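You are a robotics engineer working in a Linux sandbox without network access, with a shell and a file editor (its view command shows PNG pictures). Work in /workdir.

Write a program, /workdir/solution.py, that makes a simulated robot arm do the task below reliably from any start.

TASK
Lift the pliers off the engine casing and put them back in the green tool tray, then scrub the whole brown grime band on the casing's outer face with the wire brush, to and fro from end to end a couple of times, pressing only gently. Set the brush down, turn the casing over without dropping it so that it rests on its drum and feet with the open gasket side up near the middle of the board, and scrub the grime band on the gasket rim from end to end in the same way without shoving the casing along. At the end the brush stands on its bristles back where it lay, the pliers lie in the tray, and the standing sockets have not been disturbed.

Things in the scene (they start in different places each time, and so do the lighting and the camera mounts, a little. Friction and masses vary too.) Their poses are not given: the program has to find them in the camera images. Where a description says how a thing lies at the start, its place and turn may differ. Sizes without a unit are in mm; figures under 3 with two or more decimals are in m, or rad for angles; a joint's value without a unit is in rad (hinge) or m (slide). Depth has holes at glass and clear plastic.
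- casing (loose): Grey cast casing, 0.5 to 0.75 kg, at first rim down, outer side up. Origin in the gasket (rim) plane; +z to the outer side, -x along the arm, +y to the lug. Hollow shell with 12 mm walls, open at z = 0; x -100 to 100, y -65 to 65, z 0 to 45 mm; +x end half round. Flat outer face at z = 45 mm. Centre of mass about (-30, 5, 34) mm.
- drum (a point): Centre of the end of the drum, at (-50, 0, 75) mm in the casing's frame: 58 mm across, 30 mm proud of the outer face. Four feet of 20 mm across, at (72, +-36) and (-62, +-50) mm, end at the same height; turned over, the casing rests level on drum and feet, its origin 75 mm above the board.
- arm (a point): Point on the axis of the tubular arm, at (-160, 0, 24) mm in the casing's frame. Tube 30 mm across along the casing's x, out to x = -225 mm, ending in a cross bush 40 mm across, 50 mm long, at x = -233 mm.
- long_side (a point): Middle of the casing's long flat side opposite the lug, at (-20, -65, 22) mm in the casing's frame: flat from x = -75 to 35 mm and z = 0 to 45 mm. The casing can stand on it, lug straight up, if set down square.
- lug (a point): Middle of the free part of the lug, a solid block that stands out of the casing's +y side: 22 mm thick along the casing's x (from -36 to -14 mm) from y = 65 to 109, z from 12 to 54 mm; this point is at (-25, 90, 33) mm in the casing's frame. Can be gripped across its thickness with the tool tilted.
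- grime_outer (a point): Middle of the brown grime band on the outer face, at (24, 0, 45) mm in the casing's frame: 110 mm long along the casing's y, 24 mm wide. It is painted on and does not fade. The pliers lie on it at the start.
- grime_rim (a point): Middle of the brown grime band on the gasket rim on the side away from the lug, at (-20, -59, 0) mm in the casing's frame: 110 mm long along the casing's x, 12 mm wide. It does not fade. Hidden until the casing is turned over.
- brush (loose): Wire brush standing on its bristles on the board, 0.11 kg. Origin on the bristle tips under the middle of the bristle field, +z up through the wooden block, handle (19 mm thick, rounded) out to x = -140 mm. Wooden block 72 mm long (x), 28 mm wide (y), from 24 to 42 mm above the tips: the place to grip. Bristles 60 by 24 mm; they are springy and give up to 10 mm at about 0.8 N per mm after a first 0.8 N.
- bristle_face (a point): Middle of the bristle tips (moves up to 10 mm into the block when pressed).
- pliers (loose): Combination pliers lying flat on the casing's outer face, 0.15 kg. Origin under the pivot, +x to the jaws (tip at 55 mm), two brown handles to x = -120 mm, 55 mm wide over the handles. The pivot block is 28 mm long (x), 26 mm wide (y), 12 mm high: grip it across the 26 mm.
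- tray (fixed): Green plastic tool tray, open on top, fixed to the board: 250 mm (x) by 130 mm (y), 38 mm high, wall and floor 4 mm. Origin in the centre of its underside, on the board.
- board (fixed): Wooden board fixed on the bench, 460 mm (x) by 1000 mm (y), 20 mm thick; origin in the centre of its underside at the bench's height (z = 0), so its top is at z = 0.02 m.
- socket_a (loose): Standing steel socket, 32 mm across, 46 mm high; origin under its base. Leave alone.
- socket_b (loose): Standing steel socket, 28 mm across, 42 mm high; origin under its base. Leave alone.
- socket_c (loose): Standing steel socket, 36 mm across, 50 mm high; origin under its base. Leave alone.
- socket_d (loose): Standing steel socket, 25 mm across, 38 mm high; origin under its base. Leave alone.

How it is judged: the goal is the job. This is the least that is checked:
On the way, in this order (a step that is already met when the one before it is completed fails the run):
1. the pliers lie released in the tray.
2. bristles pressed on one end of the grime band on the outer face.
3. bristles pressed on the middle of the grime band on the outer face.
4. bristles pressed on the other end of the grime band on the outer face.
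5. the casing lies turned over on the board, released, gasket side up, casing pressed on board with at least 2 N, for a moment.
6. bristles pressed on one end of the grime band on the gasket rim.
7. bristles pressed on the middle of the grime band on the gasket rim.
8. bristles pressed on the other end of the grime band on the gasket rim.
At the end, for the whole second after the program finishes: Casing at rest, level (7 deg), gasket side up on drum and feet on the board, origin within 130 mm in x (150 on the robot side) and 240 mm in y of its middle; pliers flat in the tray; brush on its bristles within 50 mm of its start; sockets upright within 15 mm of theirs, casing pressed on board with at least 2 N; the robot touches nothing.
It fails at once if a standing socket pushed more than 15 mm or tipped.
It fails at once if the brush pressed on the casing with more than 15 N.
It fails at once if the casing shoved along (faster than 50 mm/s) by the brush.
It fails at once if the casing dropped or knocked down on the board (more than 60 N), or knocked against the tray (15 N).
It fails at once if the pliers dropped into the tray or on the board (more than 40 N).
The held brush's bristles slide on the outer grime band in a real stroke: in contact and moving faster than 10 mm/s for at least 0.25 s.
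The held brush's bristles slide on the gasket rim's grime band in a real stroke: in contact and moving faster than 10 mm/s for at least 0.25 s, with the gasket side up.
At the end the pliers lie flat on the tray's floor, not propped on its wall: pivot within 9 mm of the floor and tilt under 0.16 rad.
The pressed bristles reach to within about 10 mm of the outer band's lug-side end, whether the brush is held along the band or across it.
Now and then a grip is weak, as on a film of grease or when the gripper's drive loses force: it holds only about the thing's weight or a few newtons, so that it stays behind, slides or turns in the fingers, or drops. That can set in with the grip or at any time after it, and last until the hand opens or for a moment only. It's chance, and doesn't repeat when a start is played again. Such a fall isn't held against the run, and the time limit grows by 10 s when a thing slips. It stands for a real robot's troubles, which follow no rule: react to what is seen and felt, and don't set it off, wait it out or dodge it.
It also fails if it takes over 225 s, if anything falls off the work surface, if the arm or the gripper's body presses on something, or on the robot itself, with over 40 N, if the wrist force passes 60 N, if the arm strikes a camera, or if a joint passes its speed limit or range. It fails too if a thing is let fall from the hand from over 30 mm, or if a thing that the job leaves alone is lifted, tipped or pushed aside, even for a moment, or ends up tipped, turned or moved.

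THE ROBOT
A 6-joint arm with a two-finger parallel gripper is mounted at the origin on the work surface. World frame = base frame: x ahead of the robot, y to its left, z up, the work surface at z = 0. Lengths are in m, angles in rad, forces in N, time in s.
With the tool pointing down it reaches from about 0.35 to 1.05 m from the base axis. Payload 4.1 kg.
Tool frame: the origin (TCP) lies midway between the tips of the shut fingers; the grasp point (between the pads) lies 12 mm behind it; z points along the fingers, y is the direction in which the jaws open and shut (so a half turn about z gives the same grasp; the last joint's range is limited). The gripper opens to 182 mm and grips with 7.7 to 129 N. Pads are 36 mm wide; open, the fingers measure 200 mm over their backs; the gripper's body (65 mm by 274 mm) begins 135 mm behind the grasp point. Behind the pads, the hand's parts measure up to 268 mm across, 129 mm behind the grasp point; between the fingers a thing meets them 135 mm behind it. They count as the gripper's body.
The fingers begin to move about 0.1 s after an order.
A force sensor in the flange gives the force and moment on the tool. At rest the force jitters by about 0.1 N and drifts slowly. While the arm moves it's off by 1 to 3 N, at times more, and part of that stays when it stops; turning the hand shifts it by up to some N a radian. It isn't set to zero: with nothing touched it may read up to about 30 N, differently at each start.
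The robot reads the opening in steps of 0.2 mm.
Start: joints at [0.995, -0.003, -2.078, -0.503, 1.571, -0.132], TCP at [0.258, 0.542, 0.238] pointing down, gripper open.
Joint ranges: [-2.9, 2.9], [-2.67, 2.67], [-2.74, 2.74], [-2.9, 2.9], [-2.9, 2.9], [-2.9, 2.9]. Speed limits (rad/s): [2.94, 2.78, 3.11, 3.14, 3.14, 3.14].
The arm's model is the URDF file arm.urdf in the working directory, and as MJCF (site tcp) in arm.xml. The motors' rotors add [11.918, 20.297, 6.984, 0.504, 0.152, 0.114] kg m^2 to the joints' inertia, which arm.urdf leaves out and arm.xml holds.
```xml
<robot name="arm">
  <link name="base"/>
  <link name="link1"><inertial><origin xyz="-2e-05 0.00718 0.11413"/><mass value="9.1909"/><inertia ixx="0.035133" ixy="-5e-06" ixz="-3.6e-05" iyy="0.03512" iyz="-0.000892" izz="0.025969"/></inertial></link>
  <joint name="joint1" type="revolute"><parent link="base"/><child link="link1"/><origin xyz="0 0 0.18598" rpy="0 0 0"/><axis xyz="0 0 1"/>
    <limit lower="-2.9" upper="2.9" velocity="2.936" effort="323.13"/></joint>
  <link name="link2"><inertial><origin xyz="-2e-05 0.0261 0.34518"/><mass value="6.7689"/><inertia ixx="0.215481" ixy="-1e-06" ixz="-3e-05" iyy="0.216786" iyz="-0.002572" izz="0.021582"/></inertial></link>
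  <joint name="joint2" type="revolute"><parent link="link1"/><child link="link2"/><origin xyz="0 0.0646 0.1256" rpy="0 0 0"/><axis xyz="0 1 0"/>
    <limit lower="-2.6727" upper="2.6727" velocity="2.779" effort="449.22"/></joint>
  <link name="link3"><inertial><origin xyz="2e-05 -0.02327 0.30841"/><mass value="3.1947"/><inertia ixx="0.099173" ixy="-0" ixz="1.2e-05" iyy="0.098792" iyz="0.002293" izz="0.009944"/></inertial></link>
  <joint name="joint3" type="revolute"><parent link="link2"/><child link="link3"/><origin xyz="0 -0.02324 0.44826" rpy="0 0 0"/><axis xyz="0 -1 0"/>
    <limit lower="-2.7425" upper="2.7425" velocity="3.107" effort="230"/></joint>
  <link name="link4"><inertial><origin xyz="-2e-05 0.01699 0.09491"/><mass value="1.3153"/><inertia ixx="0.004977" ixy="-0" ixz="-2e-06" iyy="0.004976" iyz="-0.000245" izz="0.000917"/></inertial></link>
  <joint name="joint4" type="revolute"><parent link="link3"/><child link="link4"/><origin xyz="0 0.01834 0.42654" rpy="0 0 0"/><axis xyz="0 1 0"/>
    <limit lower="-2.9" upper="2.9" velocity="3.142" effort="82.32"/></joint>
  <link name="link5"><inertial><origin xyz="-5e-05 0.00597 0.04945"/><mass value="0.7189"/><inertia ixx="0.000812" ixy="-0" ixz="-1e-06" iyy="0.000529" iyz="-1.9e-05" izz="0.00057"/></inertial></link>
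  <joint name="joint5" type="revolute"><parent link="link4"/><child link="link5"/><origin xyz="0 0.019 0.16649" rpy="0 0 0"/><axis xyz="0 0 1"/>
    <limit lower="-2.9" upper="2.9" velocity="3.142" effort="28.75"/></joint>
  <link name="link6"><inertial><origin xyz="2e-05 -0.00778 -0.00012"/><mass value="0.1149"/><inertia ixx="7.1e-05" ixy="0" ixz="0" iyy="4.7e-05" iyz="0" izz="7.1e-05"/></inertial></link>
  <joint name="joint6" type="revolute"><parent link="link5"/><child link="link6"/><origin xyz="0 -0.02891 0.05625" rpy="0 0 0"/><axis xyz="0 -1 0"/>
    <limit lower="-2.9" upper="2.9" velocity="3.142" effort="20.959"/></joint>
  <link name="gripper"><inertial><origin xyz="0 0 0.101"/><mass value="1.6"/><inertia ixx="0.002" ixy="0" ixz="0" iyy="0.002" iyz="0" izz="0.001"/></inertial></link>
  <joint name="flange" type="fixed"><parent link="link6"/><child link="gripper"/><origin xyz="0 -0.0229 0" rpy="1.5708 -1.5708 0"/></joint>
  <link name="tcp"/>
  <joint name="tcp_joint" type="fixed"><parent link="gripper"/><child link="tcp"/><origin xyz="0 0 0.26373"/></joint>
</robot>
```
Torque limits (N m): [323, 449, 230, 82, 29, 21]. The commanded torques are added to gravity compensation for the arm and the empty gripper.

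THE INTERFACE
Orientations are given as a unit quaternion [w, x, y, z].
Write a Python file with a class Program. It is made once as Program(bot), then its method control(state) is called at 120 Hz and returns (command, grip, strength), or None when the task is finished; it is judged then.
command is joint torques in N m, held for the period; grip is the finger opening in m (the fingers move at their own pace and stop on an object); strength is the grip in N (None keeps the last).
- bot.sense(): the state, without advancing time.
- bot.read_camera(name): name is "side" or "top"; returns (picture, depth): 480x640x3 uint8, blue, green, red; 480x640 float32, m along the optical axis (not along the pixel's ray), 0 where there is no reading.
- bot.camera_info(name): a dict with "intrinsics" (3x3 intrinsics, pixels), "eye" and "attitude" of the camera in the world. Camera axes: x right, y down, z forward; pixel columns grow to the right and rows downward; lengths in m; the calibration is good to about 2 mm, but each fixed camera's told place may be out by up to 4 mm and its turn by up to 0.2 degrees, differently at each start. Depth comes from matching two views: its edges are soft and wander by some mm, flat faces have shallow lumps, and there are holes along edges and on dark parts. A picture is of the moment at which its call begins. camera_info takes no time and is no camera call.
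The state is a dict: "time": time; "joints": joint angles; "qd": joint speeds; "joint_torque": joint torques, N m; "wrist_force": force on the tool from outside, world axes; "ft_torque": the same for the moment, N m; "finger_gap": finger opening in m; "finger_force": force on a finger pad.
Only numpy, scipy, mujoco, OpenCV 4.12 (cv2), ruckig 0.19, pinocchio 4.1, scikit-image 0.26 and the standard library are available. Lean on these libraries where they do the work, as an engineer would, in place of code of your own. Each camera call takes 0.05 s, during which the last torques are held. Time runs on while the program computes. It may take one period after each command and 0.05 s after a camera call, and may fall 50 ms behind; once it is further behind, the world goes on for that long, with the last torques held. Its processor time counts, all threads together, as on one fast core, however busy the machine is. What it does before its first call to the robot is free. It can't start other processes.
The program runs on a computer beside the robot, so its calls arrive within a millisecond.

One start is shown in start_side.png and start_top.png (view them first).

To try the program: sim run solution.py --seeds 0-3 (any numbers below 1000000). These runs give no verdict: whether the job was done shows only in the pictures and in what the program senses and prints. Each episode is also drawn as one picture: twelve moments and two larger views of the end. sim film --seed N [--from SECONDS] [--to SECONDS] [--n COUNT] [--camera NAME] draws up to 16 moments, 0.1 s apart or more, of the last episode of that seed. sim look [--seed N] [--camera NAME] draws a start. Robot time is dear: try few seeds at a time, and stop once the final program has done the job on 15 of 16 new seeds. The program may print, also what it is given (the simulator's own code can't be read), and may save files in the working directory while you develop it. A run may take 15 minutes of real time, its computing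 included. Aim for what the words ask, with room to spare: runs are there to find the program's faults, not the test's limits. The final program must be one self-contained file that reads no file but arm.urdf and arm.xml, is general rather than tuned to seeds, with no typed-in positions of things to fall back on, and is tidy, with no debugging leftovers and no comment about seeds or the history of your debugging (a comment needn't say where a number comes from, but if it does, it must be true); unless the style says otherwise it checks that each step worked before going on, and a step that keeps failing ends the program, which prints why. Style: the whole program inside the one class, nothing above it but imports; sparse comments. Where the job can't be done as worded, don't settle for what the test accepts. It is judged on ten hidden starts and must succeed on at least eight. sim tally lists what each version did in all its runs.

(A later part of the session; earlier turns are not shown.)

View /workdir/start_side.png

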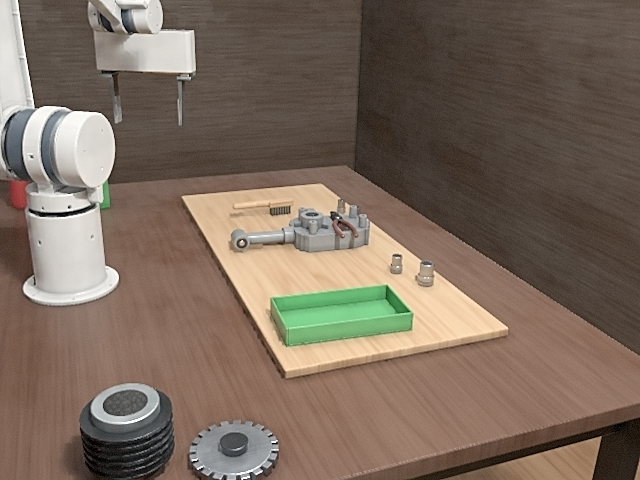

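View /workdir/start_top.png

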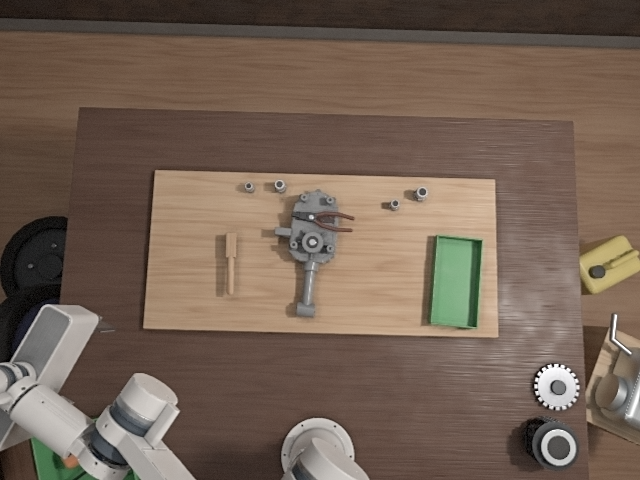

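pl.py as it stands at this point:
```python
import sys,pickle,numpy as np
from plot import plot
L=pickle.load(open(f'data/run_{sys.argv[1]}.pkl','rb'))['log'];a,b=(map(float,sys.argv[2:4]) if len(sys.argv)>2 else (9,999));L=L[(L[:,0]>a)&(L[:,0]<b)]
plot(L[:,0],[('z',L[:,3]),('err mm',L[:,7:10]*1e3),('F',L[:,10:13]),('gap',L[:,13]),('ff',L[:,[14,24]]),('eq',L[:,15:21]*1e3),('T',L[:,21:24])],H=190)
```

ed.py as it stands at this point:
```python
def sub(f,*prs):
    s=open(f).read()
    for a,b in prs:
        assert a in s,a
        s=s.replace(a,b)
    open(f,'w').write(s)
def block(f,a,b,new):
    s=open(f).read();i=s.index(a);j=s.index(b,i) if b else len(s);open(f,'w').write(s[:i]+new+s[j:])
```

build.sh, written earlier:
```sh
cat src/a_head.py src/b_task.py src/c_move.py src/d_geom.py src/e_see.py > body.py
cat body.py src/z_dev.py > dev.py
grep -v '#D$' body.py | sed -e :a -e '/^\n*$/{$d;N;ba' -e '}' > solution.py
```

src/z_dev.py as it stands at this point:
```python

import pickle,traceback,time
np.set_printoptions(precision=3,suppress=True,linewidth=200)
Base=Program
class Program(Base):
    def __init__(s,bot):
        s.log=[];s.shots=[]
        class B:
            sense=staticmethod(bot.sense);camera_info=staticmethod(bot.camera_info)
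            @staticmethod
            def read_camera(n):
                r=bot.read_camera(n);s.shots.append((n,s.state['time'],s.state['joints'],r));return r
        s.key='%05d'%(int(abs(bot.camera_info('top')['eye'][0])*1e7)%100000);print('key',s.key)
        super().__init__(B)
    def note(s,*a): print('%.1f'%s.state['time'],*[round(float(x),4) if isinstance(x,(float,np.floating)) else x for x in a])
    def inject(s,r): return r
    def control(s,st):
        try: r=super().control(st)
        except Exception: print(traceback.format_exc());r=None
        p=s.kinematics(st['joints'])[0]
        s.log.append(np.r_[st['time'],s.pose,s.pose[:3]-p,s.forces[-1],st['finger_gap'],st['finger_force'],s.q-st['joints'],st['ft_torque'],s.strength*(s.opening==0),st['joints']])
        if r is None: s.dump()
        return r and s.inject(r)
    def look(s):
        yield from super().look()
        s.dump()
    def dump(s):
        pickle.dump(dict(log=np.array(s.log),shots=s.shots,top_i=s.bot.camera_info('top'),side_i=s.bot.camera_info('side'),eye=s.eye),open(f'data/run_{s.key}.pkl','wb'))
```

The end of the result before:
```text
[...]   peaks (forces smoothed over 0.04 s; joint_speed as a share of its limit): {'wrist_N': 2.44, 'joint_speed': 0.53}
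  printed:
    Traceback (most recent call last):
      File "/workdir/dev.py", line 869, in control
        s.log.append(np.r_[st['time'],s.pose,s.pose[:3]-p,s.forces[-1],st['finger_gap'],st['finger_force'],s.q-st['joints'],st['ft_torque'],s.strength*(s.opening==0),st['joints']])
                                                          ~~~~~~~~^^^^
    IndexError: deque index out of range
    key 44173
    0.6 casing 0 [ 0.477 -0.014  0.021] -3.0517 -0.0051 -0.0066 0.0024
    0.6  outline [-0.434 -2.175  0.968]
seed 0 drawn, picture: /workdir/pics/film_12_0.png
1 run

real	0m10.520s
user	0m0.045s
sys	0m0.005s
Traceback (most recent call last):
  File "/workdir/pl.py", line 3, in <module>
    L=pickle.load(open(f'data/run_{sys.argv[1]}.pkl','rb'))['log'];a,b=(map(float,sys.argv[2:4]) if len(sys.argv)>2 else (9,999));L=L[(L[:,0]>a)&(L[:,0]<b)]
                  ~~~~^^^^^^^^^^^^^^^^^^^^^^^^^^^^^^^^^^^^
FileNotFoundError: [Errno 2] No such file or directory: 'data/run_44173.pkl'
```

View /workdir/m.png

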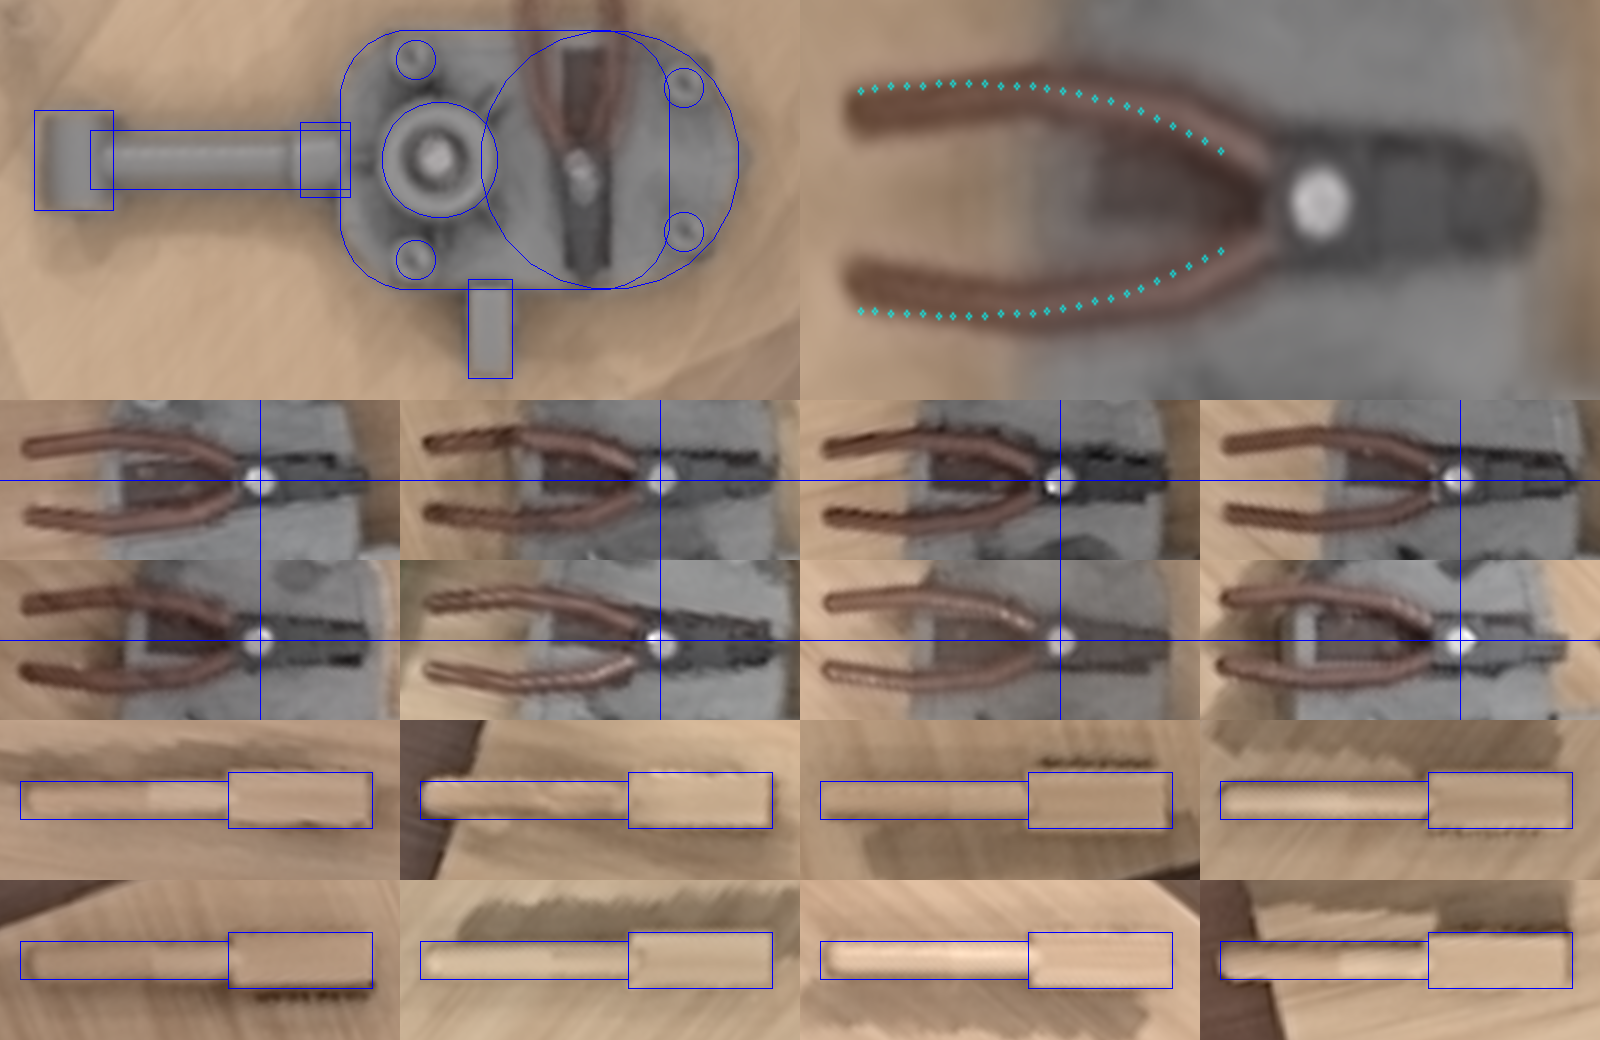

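```bash
cd /workdir; sed -i 's/s.forces\[-1\],st/(s.forces[-1] if s.forces else np.zeros(3)),st/' src/z_dev.py; sh build.sh; wc -l body.py; time sim run dev.py --seeds 0; python pl.py 44173 5 60
```

```text
848 body.py
seed 0: stopped at 119.39 s: the program stopped with an error, or used up its computing time (119.39 s, 3.46 s of it while the program computed)
  peaks (forces smoothed over 0.04 s; joint_speed as a share of its limit): {'wrist_N': 7.56, 'joint_speed': 0.54}
  printed:
    Traceback (most recent call last):
      File "/workdir/dev.py", line 870, in control
        if r is None: s.dump()
                      ~~~~~~^^
      File "/workdir/dev.py", line 876, in dump
        pickle.dump(dict(log=np.array(s.log),shots=s.shots,top_i=s.bot.camera_info('top'),side_i=s.bot.camera_info('side'),eye=s.eye),open(f'data/run_{s.key}.pkl','wb'))
        ~~~~~~~~~~~^^^^^^^^^^^^^^^^^^^^^^^^^^^^^^^^^^^^^^^^^^^^^^^^^^^^^^^^^^^^^^^^^^^^^^^^^^^^^^^^^^^^^^^^^^^^^^^^^^^^^^^^^^^^^^^^^^^^^^^^^^^^^^^^^^^^^^^^^^^^^^^^^^^^^^
    OSError: [Errno 27] File too large
    key 44173
    0.5 casing 0 [ 0.477 -0.015  0.021] -3.0434 -0.0052 0.0003 0.0023
    0.5  outline [-0.519 -0.994 -0.027]
    4.6 calib [-2.3   -0.889] [ 0.557 -0.   ] 16.6343 [ 10.792   2.783  -0.324   3.309   1.078 -18.014]
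    4.6 casing 0 [ 0.475 -0.016  0.021] -3.0434 -0.0052 0.0003 0.0023
    4.6  outline [-0.519 -0.994 -0.027]
    4.6 pliers [ 0.451 -0.034  0.078] -1.4289 1.2088
    4.6 ends 224 145 0.1667
    4.6 brush [ 0.416 -0.251  0.02 ] [ 1.422  0.018 -0.   ] 421
    4.6 sockets [75, 37, 55, 119, 2, 2, 3, 1, 1, 1, 1, 3, 1, 1, 8, 2, 1, 1] [ 0.74   0.104  0.749 -0.193  0.73  -0.275  0.7    0.203]
    4.6 == putting the pliers in the tray
    10.0 grasp 0.026 43.4764 [0.69  1.073 0.721]
    15.4 set down -0.105
    18.9 casing 0 [ 0.475 -0.015  0.02 ] -3.0455 -0.0013 -0.0243 0.002
    18.9  outline [-0.618 -0.876 -0.116]
    19.4 pliers [0.607 0.346 0.035] -0.1664 1.6141
    19.4 in tray [0.091 0.03  0.015]
    19.4 == scrubbing the outer band
    19.4 ends 222 147 0.1672
    19.4 brush [ 0.417 -0.25   0.02 ] [1.407 0.013 0.   ] 427
    25.1 grasp 0.0278 49.9993 [ 0.624 -0.909  0.313]
    30.7 press 4.1429
    33.7 press 3.6818
    36.7 press 3.4498
    39.7 press 3.6683
    42.7 press 3.8675
    47.7 set down -0.705
    52.1 casing 0 [ 0.475 -0.015  0.02 ] -3.0477 0.0019 -0.0179 0.002
    52.1  outline [-0.491 -0.893  0.014]
    52.5 ends 231 143 0.1659
    52.5 brush [ 0.411 -0.25   0.019] [1.41  0.028 0.   ] 422
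    52.5 == turning the casing over
    52.5 plan 0.1208 True 13 [ 0.508 -0.105  0.053 -1.477  0.785  0.   ] [ 0.572 -0.167  0.053 -1.571  0.785  0.   ] [ 0.572  0.023  0.177 -1.571 -0.785  0.   ]
    59.0 grasp 0.0216 119.9233 [0.484 1.593 3.74 ]
    59.6 weight [ 0.69   1.781 -6.391]
    64.2 weight [ 0.106  1.07  -7.146]
    65.3 down 0.8812
    68.8 casing 1 [ 0.546 -0.008  0.085] 3.1233 -0.0018 0.004 0.0026
    68.8  outline [-1.592 -3.887  2.268]
    69.2 == turning the casing over
    69.2 plan 0.0997 True 13 [ 0.57   0.022  0.177 -1.566  0.785  0.   ] [ 0.592 -0.092  0.177 -1.571  0.785  0.   ] [ 0.592  0.107  0.062 -1.571 -0.785  0.   ]
    75.3 grasp 0.0216 119.9986 [ 0.635  1.483 -3.001]
    76.0 weight [ 0.656  1.47  -5.716]
    80.8 weight [ 0.359  1.023 -7.468]
    81.8 down 1.2812
    86.6 casing 2 [0.568 0.016 0.104] 3.1235 -0.0408 0.0186 0.0031
    86.6  outline [-0.558  0.292  1.395]
    87.1 == scrubbing the rim band
    87.1 ends 224 149 0.1675
    87.1 brush [ 0.412 -0.251  0.02 ] [1.409 0.012 0.   ] 428
    92.6 grasp 0.0278 49.9927 [ 0.732 -0.649 -0.719]
    97.7 press 3.9851
    100.7 press 3.5766
    103.7 press 3.3671
    106.7 press 3.8833
    109.7 press 3.3949
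    114.5 set down -0.405
    118.9 casing 2 [0.567 0.015 0.104] 3.1378 -0.0402 0.0345 0.0031
    118.9  outline [-0.336  1.641 -0.209]
    Traceback (most recent call last):
      File "/workdir/dev.py", line 866, in control
        try: r=super().control(st)
               ~~~~~~~~~~~~~~~^^^^
      File "/workdir/dev.py", line 69, in control
        next(self.job)
        ~~~~^^^^^^^^^^
      File "/workdir/dev.py", line 102, in run
        yield from self.clean("rim", [[-0.07, -0.059, 0], [0.03, -0.059, 0]])
      File "/workdir/dev.py", line 227, in clean
        yield from self.persist(f"scrubbing the {name} band", lambda: self.scrub(band))
      File "/workdir/dev.py", line 109, in persist
        if (yield from step()):
            ^^^^^^^^^^^^^^^^^
      File "/workdir/dev.py", line 242, in scrub
        yield from self.look()
      File "/workdir/dev.py", line 874, in look
        s.dump()
        ~~~~~~^^
      File "/workdir/dev.py", line 876, in dump
        pickle.dump(dict(log=np.array(s.log),shots=s.shots,top_i=s.bot.camera_info('top'),side_i=s.bot.camera_info('side'),eye=s.eye),open(f'data/run_{s.key}.pkl','wb'))
        ~~~~~~~~~~~^^^^^^^^^^^^^^^^^^^^^^^^^^^^^^^^^^^^^^^^^^^^^^^^^^^^^^^^^^^^^^^^^^^^^^^^^^^^^^^^^^^^^^^^^^^^^^^^^^^^^^^^^^^^^^^^^^^^^^^^^^^^^^^^^^^^^^^^^^^^^^^^^^^^^^
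    OSError: [Errno 27] File too large
seed 0 drawn, picture: /workdir/pics/film_13_0.png
1 run

real	1m36.132s
user	0m0.027s
sys	0m0.005s
Traceback (most recent call last):
  File "/workdir/pl.py", line 3, in <module>
    L=pickle.load(open(f'data/run_{sys.argv[1]}.pkl','rb'))['log'];a,b=(map(float,sys.argv[2:4]) if len(sys.argv)>2 else (9,999));L=L[(L[:,0]>a)&(L[:,0]<b)]
      ~~~~~~~~~~~^^^^^^^^^^^^^^^^^^^^^^^^^^^^^^^^^^^^^^^^^^
_pickle.UnpicklingError: pickle data was truncated
```

View /workdir/pics/film_13_0.png

```bash
cd /workdir; ls -la data; df -h . | tail -1; rm data/run_*; python - <<'E'
from ed import *
block('src/z_dev.py',"    def look(s):",None,'''    def capture(s,*a):
        v=super().capture(*a)
        pickle.dump(dict(top=[x[3] for x in s.shots if x[0]=='top'],top_i=dict(s.bot.camera_info('top'),eye=s.eye),s=s.state),open(f"data/v_{s.key}_{s.state['time']:05.1f}.pkl",'wb'));s.shots.clear()
        s.dump();return v
    def dump(s): pickle.dump(dict(log=np.array(s.log)),open(f'data/run_{s.key}.pkl','wb'))
''')
E
sh build.sh; time sim run dev.py --seeds 1-4 | grep -v -E "outline|ends|sockets"
```

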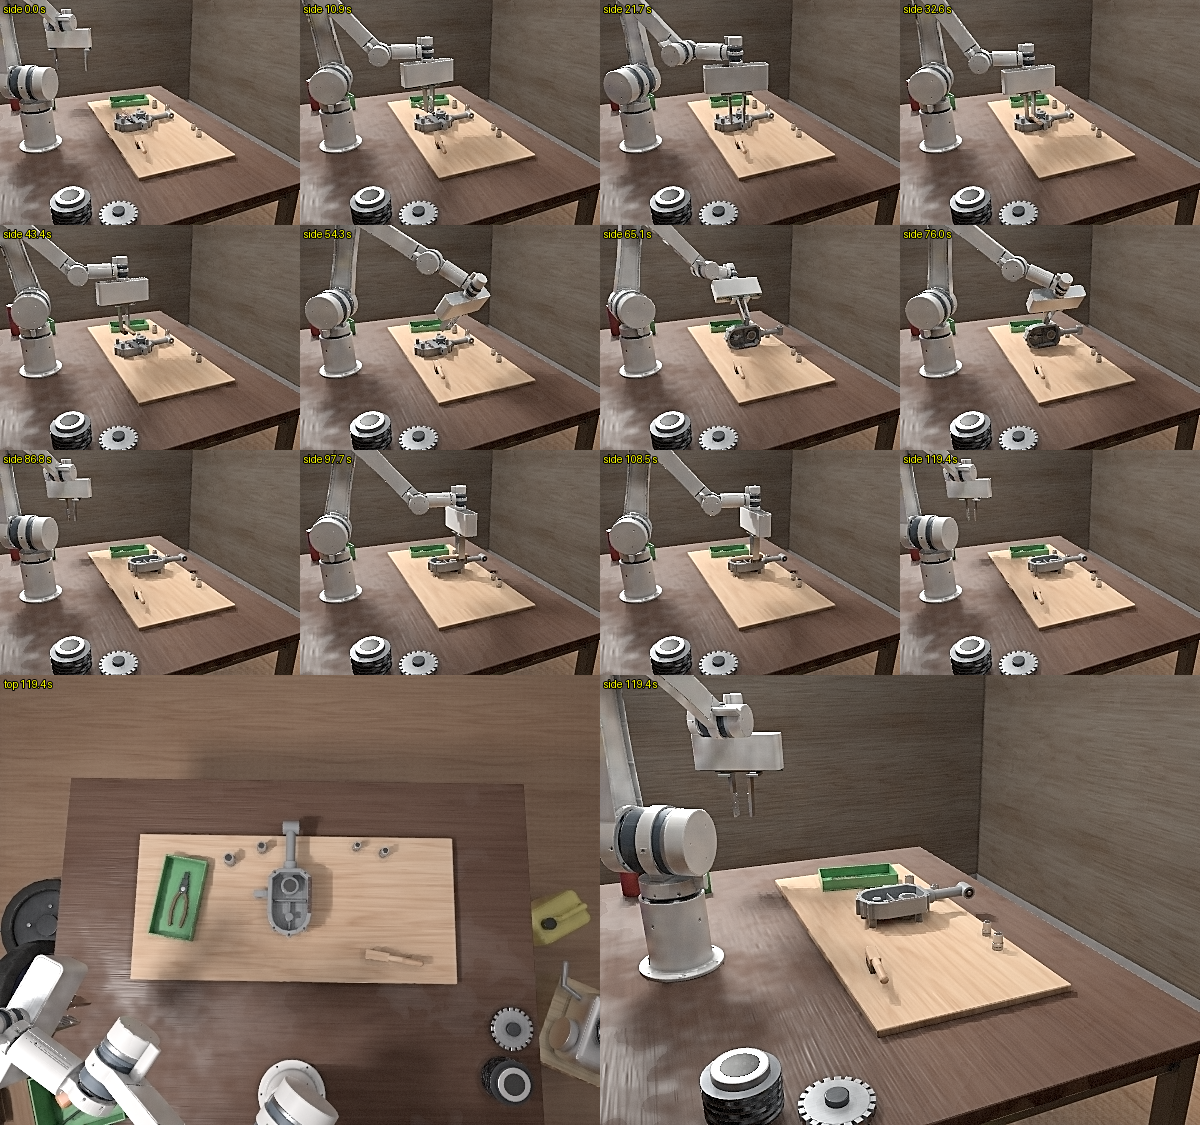

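```text
total 188272
drwxr-xr-x 2 agent agent     4096 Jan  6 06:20 .
drwxr-xr-x 5 agent agent     4096 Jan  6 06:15 ..
-rw-r--r-- 1 agent agent 22418514 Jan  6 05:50 exp1.pkl
-rw-r--r-- 1 agent agent 67108864 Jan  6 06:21 run_44173.pkl
-rw-r--r-- 1 agent agent 12904157 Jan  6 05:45 s0.pkl
-rw-r--r-- 1 agent agent 12904157 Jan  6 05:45 s1.pkl
-rw-r--r-- 1 agent agent 12904157 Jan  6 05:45 s2.pkl
-rw-r--r-- 1 agent agent 12904157 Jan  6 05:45 s3.pkl
-rw-r--r-- 1 agent agent 12904157 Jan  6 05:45 s4.pkl
-rw-r--r-- 1 agent agent 12904157 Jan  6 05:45 s5.pkl
-rw-r--r-- 1 agent agent 12904157 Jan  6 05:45 s6.pkl
-rw-r--r-- 1 agent agent 12904157 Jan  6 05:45 s7.pkl
/dev/vda        252G  2.6G   79G   4% /
seed 1: ran (171.62 s, 5.59 s of it while the program computed)
  peaks (forces smoothed over 0.04 s; joint_speed as a share of its limit): {'wrist_N': 19.37, 'joint_speed': 0.54}
  printed:
    key 62504
    0.5 casing 0 [ 0.646 -0.005  0.021] -1.1522 0.0004 -0.0082 0.0024
    4.6 calib [ 0.463 -4.857] [0.561 0.003] 85.8524 [-1.423 -5.756  5.181 -3.101 -5.517 -9.16 ]
    4.6 casing 0 [ 0.646 -0.009  0.021] -1.1522 0.0004 -0.0082 0.0024
    4.6 pliers [ 0.656 -0.028  0.076] 0.4042 1.1201
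    4.6 brush [0.532 0.369 0.02 ] [-1.873  0.022  0.   ] 432
    4.6 == putting the pliers in the tray
    10.0 grasp 0.0274 45.6096 [-1.58  -0.669  1.497]
    15.2 set down -0.105
    19.7 casing 0 [ 0.647 -0.008  0.02 ] -1.1421 0.0045 -0.0058 0.0019
    20.2 pliers [ 0.652 -0.279  0.037] -0.0273 1.4815
    20.2 in tray [0.088 0.03  0.017]
    20.2 == scrubbing the outer band
    20.2 brush [0.533 0.371 0.02 ] [-1.874  0.014  0.   ] 432
    25.8 grasp 0.0278 49.9916 [1.22 2.38 0.06]
    32.1 press 4.0037
    35.1 press 3.5286
    38.1 press 3.8374
    41.1 press 3.6398
    44.1 press 3.9175
    49.8 set down -0.205
    54.0 casing 0 [ 0.647 -0.009  0.02 ] -1.1484 0.0053 -0.0109 0.0019
    54.5 brush [0.532 0.371 0.019] [-1.888  0.021  0.   ] 424
    54.5 == turning the casing over
    54.5 plan 0.2458 True 13 [ 0.72   0.05   0.053  0.429  0.785 -0.   ] [ 0.59   0.174  0.053  1.321  0.785 -0.   ] [ 0.543 -0.01   0.177  1.321 -0.785  0.   ]
    60.9 grasp 0.0216 119.9828 [-0.402 -0.648  0.06 ]
    61.5 weight [-0.455 -0.736 -6.21 ]
    66.8 weight [ 0.615 -1.05  -8.642]
    67.9 down 0.8145
    71.3 casing 1 [0.572 0.011 0.084] -0.2904 0.0005 -0.0184 0.0022
    71.8 == turning the casing over
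    71.8 plan 0.0672 True 13 [ 0.54  -0.01   0.177  1.323  0.785  0.   ] [0.559 0.078 0.177 1.321 0.785 0.   ] [ 0.51  -0.115  0.062  1.321 -0.785  0.   ]
    77.7 grasp 0.0216 119.9927 [ 0.441 -1.07  -5.117]
    78.4 weight [ 0.595 -1.408 -6.165]
    83.0 weight [ 0.699 -1.142 -8.625]
    84.2 down -0.0521
    89.0 casing 2 [ 0.556 -0.033  0.102] -0.2513 -0.0379 0.0778 0.0035
    89.6 == turning the casing over
    89.6 plan 1.5331 False 1 [ 0.508 -0.116  0.061  1.324 -0.178 -0.038] [ 0.504 -0.105  0.062  1.321 -0.1   -0.   ] [ 0.504 -0.105  0.062  1.321 -0.1   -0.   ]
    95.9 grasp 0.0217 118.9021 [-2.02  -2.226 17.703]
    96 s, turning the casing over: the hand met something.
    100.2 casing 2 [ 0.555 -0.032  0.096] -0.2614 -0.0064 0.0288 0.0041
    100.7 == turning the casing over
    100.7 plan 0.5329 True 1 [ 0.506 -0.116  0.062  1.311 -0.1    0.   ] [ 0.504 -0.105  0.062  1.321 -0.1   -0.   ] [ 0.504 -0.105  0.062  1.321 -0.1   -0.   ]
    107.0 grasp 0.0216 119.9855 [ 1.337 -1.897  1.824]
    107.7 weight [ 0.552 -1.75  -7.759]
    108.2 weight [ 1.168 -1.854 -6.954]
    109.4 down -0.0521
    113.4 casing 2 [ 0.551 -0.022  0.101] -0.2422 -0.0326 0.1072 0.0037
    114.0 == turning the casing over
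    114.0 plan 1.5286 False 1 [ 0.504 -0.102  0.058  1.329 -0.207 -0.033] [ 0.504 -0.105  0.062  1.321 -0.1   -0.   ] [ 0.504 -0.105  0.062  1.321 -0.1   -0.   ]
    120.3 grasp 0.0217 119.046 [-1.483 -1.921 18.599]
    120 s, turning the casing over: the hand met something.
    124.5 casing 2 [ 0.55  -0.019  0.095] -0.2484 -0.0016 0.0161 0.004
    125.0 == turning the casing over
    125.0 plan 0.5287 True 1 [ 0.501 -0.103  0.062  1.319 -0.1    0.   ] [ 0.504 -0.105  0.062  1.321 -0.1   -0.   ] [ 0.504 -0.105  0.062  1.321 -0.1   -0.   ]
    131.2 grasp 0.0216 119.9622 [ 1.303 -1.613  2.486]
    131.9 weight [ 0.637 -0.713 -7.53 ]
    132.3 weight [-0.021 -1.457 -7.021]
    133.5 down -0.0521
    137.5 casing 2 [ 0.551 -0.02   0.096] -0.2518 -0.0022 0.0386 0.0041
    138.0 == scrubbing the rim band
    138.0 brush [0.531 0.372 0.02 ] [-1.883  0.013  0.   ] 426
    143.4 grasp 0.0278 49.9886 [1.148 1.985 0.156]
    148.6 press 3.6502
    151.6 press 2.957
    154.6 press 2.8632
    157.6 press 2.9295
    160.6 press 2.7275
    165.5 set down -0.705
    169.8 casing 2 [ 0.551 -0.019  0.096] -0.2457 -0.0067 0.0178 0.0041
    170.3 brush [0.53  0.372 0.02 ] [-1.893  0.006  0.   ] 427
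    Done after 170 s.
seed 2: ran (149.45 s, 4.67 s of it while the program computed)
  peaks (forces smoothed over 0.04 s; joint_speed as a share of its limit): {'wrist_N': 17.74, 'joint_speed': 0.54}
  printed:
    key 23160
    0.6 casing 0 [0.495 0.008 0.021] -2.8391 -0.0098 0.0043 0.0024
    4.9 calib [-6.053 -0.604] [0.558 0.001] 29.2453 [  0.479  -2.42    1.483  -3.265  -3.101 -17.403]
    4.9 casing 0 [0.489 0.007 0.021] -2.8391 -0.0098 0.0043 0.0024
    4.9 pliers [ 0.471 -0.011  0.079] -1.3134 1.4577
    4.9 brush [ 0.443 -0.442  0.019] [-2.877  0.031  0.   ] 453
    4.9 == putting the pliers in the tray
    10.5 grasp 0.028 44.4934 [0.874 0.757 1.425]
    15.5 set down -0.005
    19.0 casing 0 [0.489 0.007 0.02 ] -2.8404 -0.0063 -0.0016 0.0018
    19.5 pliers [0.541 0.308 0.036] 0.0969 1.5759
    19.5 in tray [0.09  0.031 0.016]
    19.5 == scrubbing the outer band
    19.5 brush [ 0.444 -0.443  0.019] [-2.86   0.026  0.   ] 443
    25.6 grasp 0.0278 49.9832 [ 0.088 -0.671  0.099]
    31.9 press 3.5438
    35.0 press 3.0737
    38.0 press 3.8535
    41.0 press 3.2047
    44.0 press 3.4371
    49.8 set down -0.9031
    54.5 casing 0 [0.489 0.008 0.02 ] -2.8375 -0.0076 -0.0118 0.0018
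    55.0 brush [ 0.443 -0.439  0.019] [-2.874  0.026  0.   ] 415
    55.0 == turning the casing over
    55.0 plan 0.1525 True 13 [ 0.543 -0.073  0.053 -1.25   0.785  0.   ] [ 0.573 -0.166  0.053 -1.571  0.785  0.   ] [ 0.573  0.024  0.177 -1.571 -0.785  0.   ]
    61.4 grasp 0.0216 119.8094 [-0.535  0.215  4.705]
    62.1 weight [-0.063  0.95  -6.669]
    66.7 weight [ 0.715  0.867 -7.922]
    68.1 down -1.2521
    71.5 casing 1 [ 0.544 -0.013  0.084] -3.1265 -0.0047 -0.0077 0.0026
    72.0 == turning the casing over
    72.0 plan 0.0622 True 13 [ 0.57   0.024  0.177 -1.567  0.785  0.   ] [ 0.573 -0.066  0.177 -1.571  0.785  0.   ] [ 0.573  0.133  0.062 -1.571 -0.785  0.   ]
    78.0 grasp 0.0216 119.9964 [ 1.053  0.599 -2.664]
    78.7 weight [ 1.046  0.421 -6.789]
    83.3 weight [ 0.449  1.075 -7.308]
    84.4 down 1.2145
    89.2 casing 2 [0.545 0.042 0.102] 3.1325 -0.043 0.1152 0.0033
    89.7 == turning the casing over
    89.7 plan 1.5254 False 1 [ 0.57   0.132  0.058 -1.564 -0.215 -0.044] [ 0.573  0.118  0.062 -1.571 -0.1    0.   ] [ 0.573  0.118  0.062 -1.571 -0.1    0.   ]
    95.8 grasp 0.0219 118.4128 [ 2.771  1.134 17.315]
    96 s, turning the casing over: the hand met something.
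    100.0 casing 2 [0.541 0.042 0.104] 3.1392 -0.0462 0.0551 0.0032
    100.6 == turning the casing over
    100.6 plan 0.525 True 1 [ 0.566  0.134  0.062 -1.573 -0.1   -0.   ] [ 0.573  0.118  0.062 -1.571 -0.1    0.   ] [ 0.573  0.118  0.062 -1.571 -0.1    0.   ]
    106.6 grasp 0.0216 119.8717 [-0.721  0.894  3.307]
    107.3 weight [ 0.931  1.037 -6.836]
    107.9 weight [ 0.612  0.935 -6.836]
    109.1 down -0.1188
    112.9 casing 2 [0.547 0.025 0.104] 3.1315 -0.0446 0.0052 0.0033
    113.5 == scrubbing the rim band
    113.5 brush [ 0.443 -0.439  0.02 ] [-2.87   0.021  0.   ] 429
    119.3 grasp 0.0278 49.9961 [ 0.136 -0.066 -0.403]
    125.2 press 4.1497
    128.2 press 3.8794
    131.2 press 3.8303
    134.2 press 3.4798
    137.2 press 3.4352
    142.9 set down -0.9031
    147.6 casing 2 [0.546 0.025 0.102] -3.1359 -0.0424 0.1046 0.0034
    148.2 brush [ 0.443 -0.434  0.02 ] [-2.881  0.025  0.   ] 435
    Done after 148 s.
seed 3: ran (178.36 s, 5.58 s of it while the program computed)
  peaks (forces smoothed over 0.04 s; joint_speed as a share of its limit): {'wrist_N': 16.88, 'joint_speed': 0.56}
  printed:
    key 19521
    0.5 casing 0 [0.448 0.044 0.021] 2.5477 -0.008 -0.0046 0.0025
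    4.7 calib [-7.5   1.56] [0.552 0.   ] 84.3252 [ 2.649 -0.535  0.934  3.224 -2.08   0.094]
    4.7 casing 0 [0.441 0.045 0.021] 2.5477 -0.008 -0.0046 0.0025
    4.7 pliers [0.422 0.051 0.076] -2.2302 1.3407
    4.7 brush [ 0.469 -0.393  0.021] [-0.651  0.003  0.   ] 396
    4.7 == putting the pliers in the tray
    10.4 grasp 0.0256 49.9886 [ 0.191 -0.218 -0.099]
    15.3 set down -0.105
    18.9 casing 0 [0.441 0.046 0.02 ] 2.5489 -0.0039 -0.0109 0.0018
    19.4 pliers [0.574 0.298 0.039] -2.9229 1.5033
    19.4 in tray [0.091 0.029 0.019]
    19.4 == scrubbing the outer band
    19.4 brush [ 0.47  -0.393  0.021] [-0.658  0.001  0.   ] 408
    25.3 grasp 0.0278 49.9903 [ 0.402  0.987 -0.689]
    31.8 press 3.7328
    34.8 press 3.3972
    37.8 press 3.5326
    40.8 press 3.4211
    43.8 press 3.4936
    49.6 set down -0.805
    54.3 casing 0 [0.44  0.045 0.02 ] 2.549 -0.0012 -0.0104 0.0019
    54.8 brush [ 0.468 -0.396  0.021] [-0.662  0.001  0.   ] 411
    54.8 == turning the casing over
    54.8 plan 0.8606 True 1 [ 0.409 -0.047  0.053 -2.164 -0.25   0.   ] [ 0.504 -0.145  0.053 -1.821 -0.25   0.   ] [ 0.504 -0.145  0.053 -1.821 -0.25   0.   ]
    61.1 grasp 0.0216 119.3997 [1.516 0.653 0.055]
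    61.8 weight [ 1.238  1.299 -6.61 ]
    63.3 weight [ 0.687  1.308 -5.613]
    64.5 down -0.2521
    68.6 casing 0 [ 0.497 -0.045  0.02 ] 2.8875 -0.0018 0.0144 0.0017
    69.1 == turning the casing over
    69.1 plan 0.1011 True 13 [ 0.499 -0.142  0.053 -1.824  0.785  0.   ] [ 0.504 -0.145  0.053 -1.821  0.785  0.   ] [ 0.551  0.039  0.177 -1.821 -0.785  0.   ]
    75.6 grasp 0.0216 119.5328 [-0.05   1.588  3.575]
    76.3 weight [ 0.872  1.558 -5.49 ]
    80.2 weight [ 0.502  0.868 -6.659]
    81.0 down 2.8812
    84.6 casing 1 [0.513 0.008 0.085] 2.9451 0.0059 0.0218 0.0032
    85.1 == turning the casing over
    85.1 plan 0.0818 True 13 [ 0.548  0.039  0.177 -1.814  0.785  0.   ] [ 0.567 -0.092  0.177 -1.571  0.785  0.   ] [ 0.567  0.107  0.062 -1.571 -0.785  0.   ]
    91.1 grasp 0.0216 119.9963 [ 1.059  1.655 -4.595]
    91.8 weight [ 1.102  1.586 -5.873]
    96.7 weight [ 0.651  1.016 -6.316]
    97.8 down 0.5479
    102.6 casing 2 [0.537 0.021 0.106] 3.0895 0.0818 -0.0194 0.0036
    103.1 == turning the casing over
    103.1 plan 1.518 False 1 [ 0.561  0.109  0.077 -1.584 -0.08   0.082] [ 0.567  0.092  0.062 -1.571 -0.1    0.   ] [ 0.567  0.092  0.062 -1.571 -0.1    0.   ]
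    109.2 grasp 0.022 118.2102 [0.697 2.043 0.439]
    109.9 weight [ 1.153  1.57  -6.89 ]
    113 s, turning the casing over: the hand met something.
    116.7 casing 2 [0.538 0.006 0.106] -3.1414 0.0771 -0.0079 0.0035
    117.2 == turning the casing over
    117.2 plan 1.5134 False 1 [ 0.562  0.092  0.076 -1.582 -0.092  0.077] [ 0.567  0.092  0.062 -1.571 -0.1    0.   ] [ 0.567  0.092  0.062 -1.571 -0.1    0.   ]
    123.3 grasp 0.022 118.3318 [-0.339  1.991  0.604]
    123.9 weight [ 0.492  1.972 -6.969]
    127 s, turning the casing over: the hand met something.
    130.7 casing 2 [0.539 0.002 0.103] -3.138 -0.0398 0.0449 0.0033
    131.2 == turning the casing over
    131.2 plan 0.5122 True 1 [ 0.563  0.092  0.062 -1.575 -0.1    0.   ] [ 0.567  0.092  0.062 -1.571 -0.1    0.   ] [ 0.567  0.092  0.062 -1.571 -0.1    0.   ]
    137.2 grasp 0.0216 119.4584 [1.166 1.304 0.406]
    137.9 weight [ 0.661  1.368 -6.873]
    138.3 weight [ 0.585  1.623 -6.16 ]
    139.5 down -0.1188
    143.3 casing 2 [0.537 0.001 0.103] -3.1372 -0.0391 0.052 0.0033
    143.9 == scrubbing the rim band
    143.9 brush [ 0.468 -0.397  0.02 ] [-0.661  0.001  0.   ] 415
    149.6 grasp 0.0278 49.9995 [ 0.798  1.31  -0.703]
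    154.9 press 4.1697
    157.9 press 4.0187
    160.9 press 3.4289
    163.9 press 4.3027
    166.9 press 3.6224
    172.0 set down -0.405
    176.6 casing 2 [ 0.536 -0.001  0.095] -3.1403 -0.0038 0.0069 0.0039
    177.1 brush [ 0.465 -0.399  0.021] [-0.66   0.007  0.   ] 407
    Done after 177 s.
seed 4: ran (121.09 s, 3.52 s of it while the program computed)
  peaks (forces smoothed over 0.04 s; joint_speed as a share of its limit): {'wrist_N': 8.55, 'joint_speed': 0.57}
  printed:
    key 12848
    0.5 casing 0 [0.557 0.099 0.022] 2.5156 -0.0081 -0.0229 0.0024
    4.8 calib [ 4.904 -3.098] [ 0.562 -0.001] 103.7054 [-3.384  2.168  3.249 -9.891  1.659 -6.688]
    4.8 casing 0 [0.562 0.096 0.022] 2.5156 -0.0081 -0.0229 0.0024
    4.8 pliers [0.538 0.103 0.077] -2.2527 1.2546
    4.8 brush [0.456 0.413 0.021] [-2.794  0.013  0.   ] 415
    4.8 == putting the pliers in the tray
    10.9 grasp 0.0257 47.9977 [1.381 0.837 0.166]
    16.7 set down -0.005
    21.4 casing 0 [0.56  0.094 0.02 ] 2.5258 -0.0013 -0.0011 0.002
    21.9 pliers [ 0.5   -0.402  0.034] 3.0827 1.5705
    21.9 in tray [0.088 0.029 0.014]
    21.9 == scrubbing the outer band
    21.9 brush [0.457 0.413 0.021] [-2.783  0.008  0.   ] 401
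    26.5 grasp 0.0278 49.9932 [0.18  0.117 0.131]
    32.1 press 4.3213
    35.1 press 3.8567
    38.1 press 3.4995
    41.1 press 4.1383
    44.1 press 3.7778
    49.1 set down -0.405
    52.3 casing 0 [0.559 0.093 0.02 ] 2.5372 -0.003 -0.0048 0.002
    52.8 brush [0.459 0.409 0.021] [-2.765  0.018  0.   ] 415
    52.8 == turning the casing over
    52.8 plan 0.1724 True 13 [ 0.528  0.004  0.053 -2.184  0.785  0.   ] [ 0.577 -0.193  0.053 -1.571  0.785  0.   ] [ 0.577 -0.003  0.177 -1.571 -0.785  0.   ]
    59.2 grasp 0.0216 119.8303 [1.384 0.168 0.474]
    59.9 weight [ 1.998  0.851 -7.52 ]
    65.3 weight [ 1.444  0.866 -8.218]
    66.4 down 1.2145
    69.8 casing 1 [ 0.555 -0.037  0.083] -3.1366 0.0062 -0.0411 0.0027
    70.2 == turning the casing over
    70.2 plan 0.0491 True 13 [ 0.578 -0.005  0.177 -1.577  0.785  0.   ] [ 0.577 -0.093  0.177 -1.571  0.785  0.   ] [ 0.577  0.106  0.062 -1.571 -0.785  0.   ]
    76.3 grasp 0.0216 119.995 [ 1.303  0.525 -5.288]
    77.0 weight [ 1.083  1.212 -7.196]
    81.6 weight [ 1.635  0.892 -8.672]
    82.5 down 2.4812
    87.2 casing 2 [0.556 0.012 0.103] 3.1213 -0.0422 -0.0072 0.0034
    87.8 == scrubbing the rim band
    87.8 brush [0.46  0.41  0.021] [-2.766  0.015  0.   ] 402
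    92.1 grasp 0.0278 49.9891 [ 0.232 -0.045 -0.26 ]
    98.2 press 4.4148
    101.2 press 4.0951
    104.2 press 3.7404
    107.2 press 3.5135
    110.2 press 3.5056
    116.0 set down -0.405
    119.3 casing 2 [0.555 0.014 0.103] 3.1301 -0.0437 0.0564 0.0035
    119.8 brush [0.461 0.405 0.021] [-2.748  0.013 -0.   ] 409
    Done after 120 s.
seed 1 drawn, picture: /workdir/pics/film_17_1.png
seed 2 drawn, picture: /workdir/pics/film_17_2.png
seed 3 drawn, picture: /workdir/pics/film_17_3.png
seed 4 drawn, picture: /workdir/pics/film_17_4.png
4 run

real	2m18.731s
user	0m0.028s
sys	0m0.014s
```

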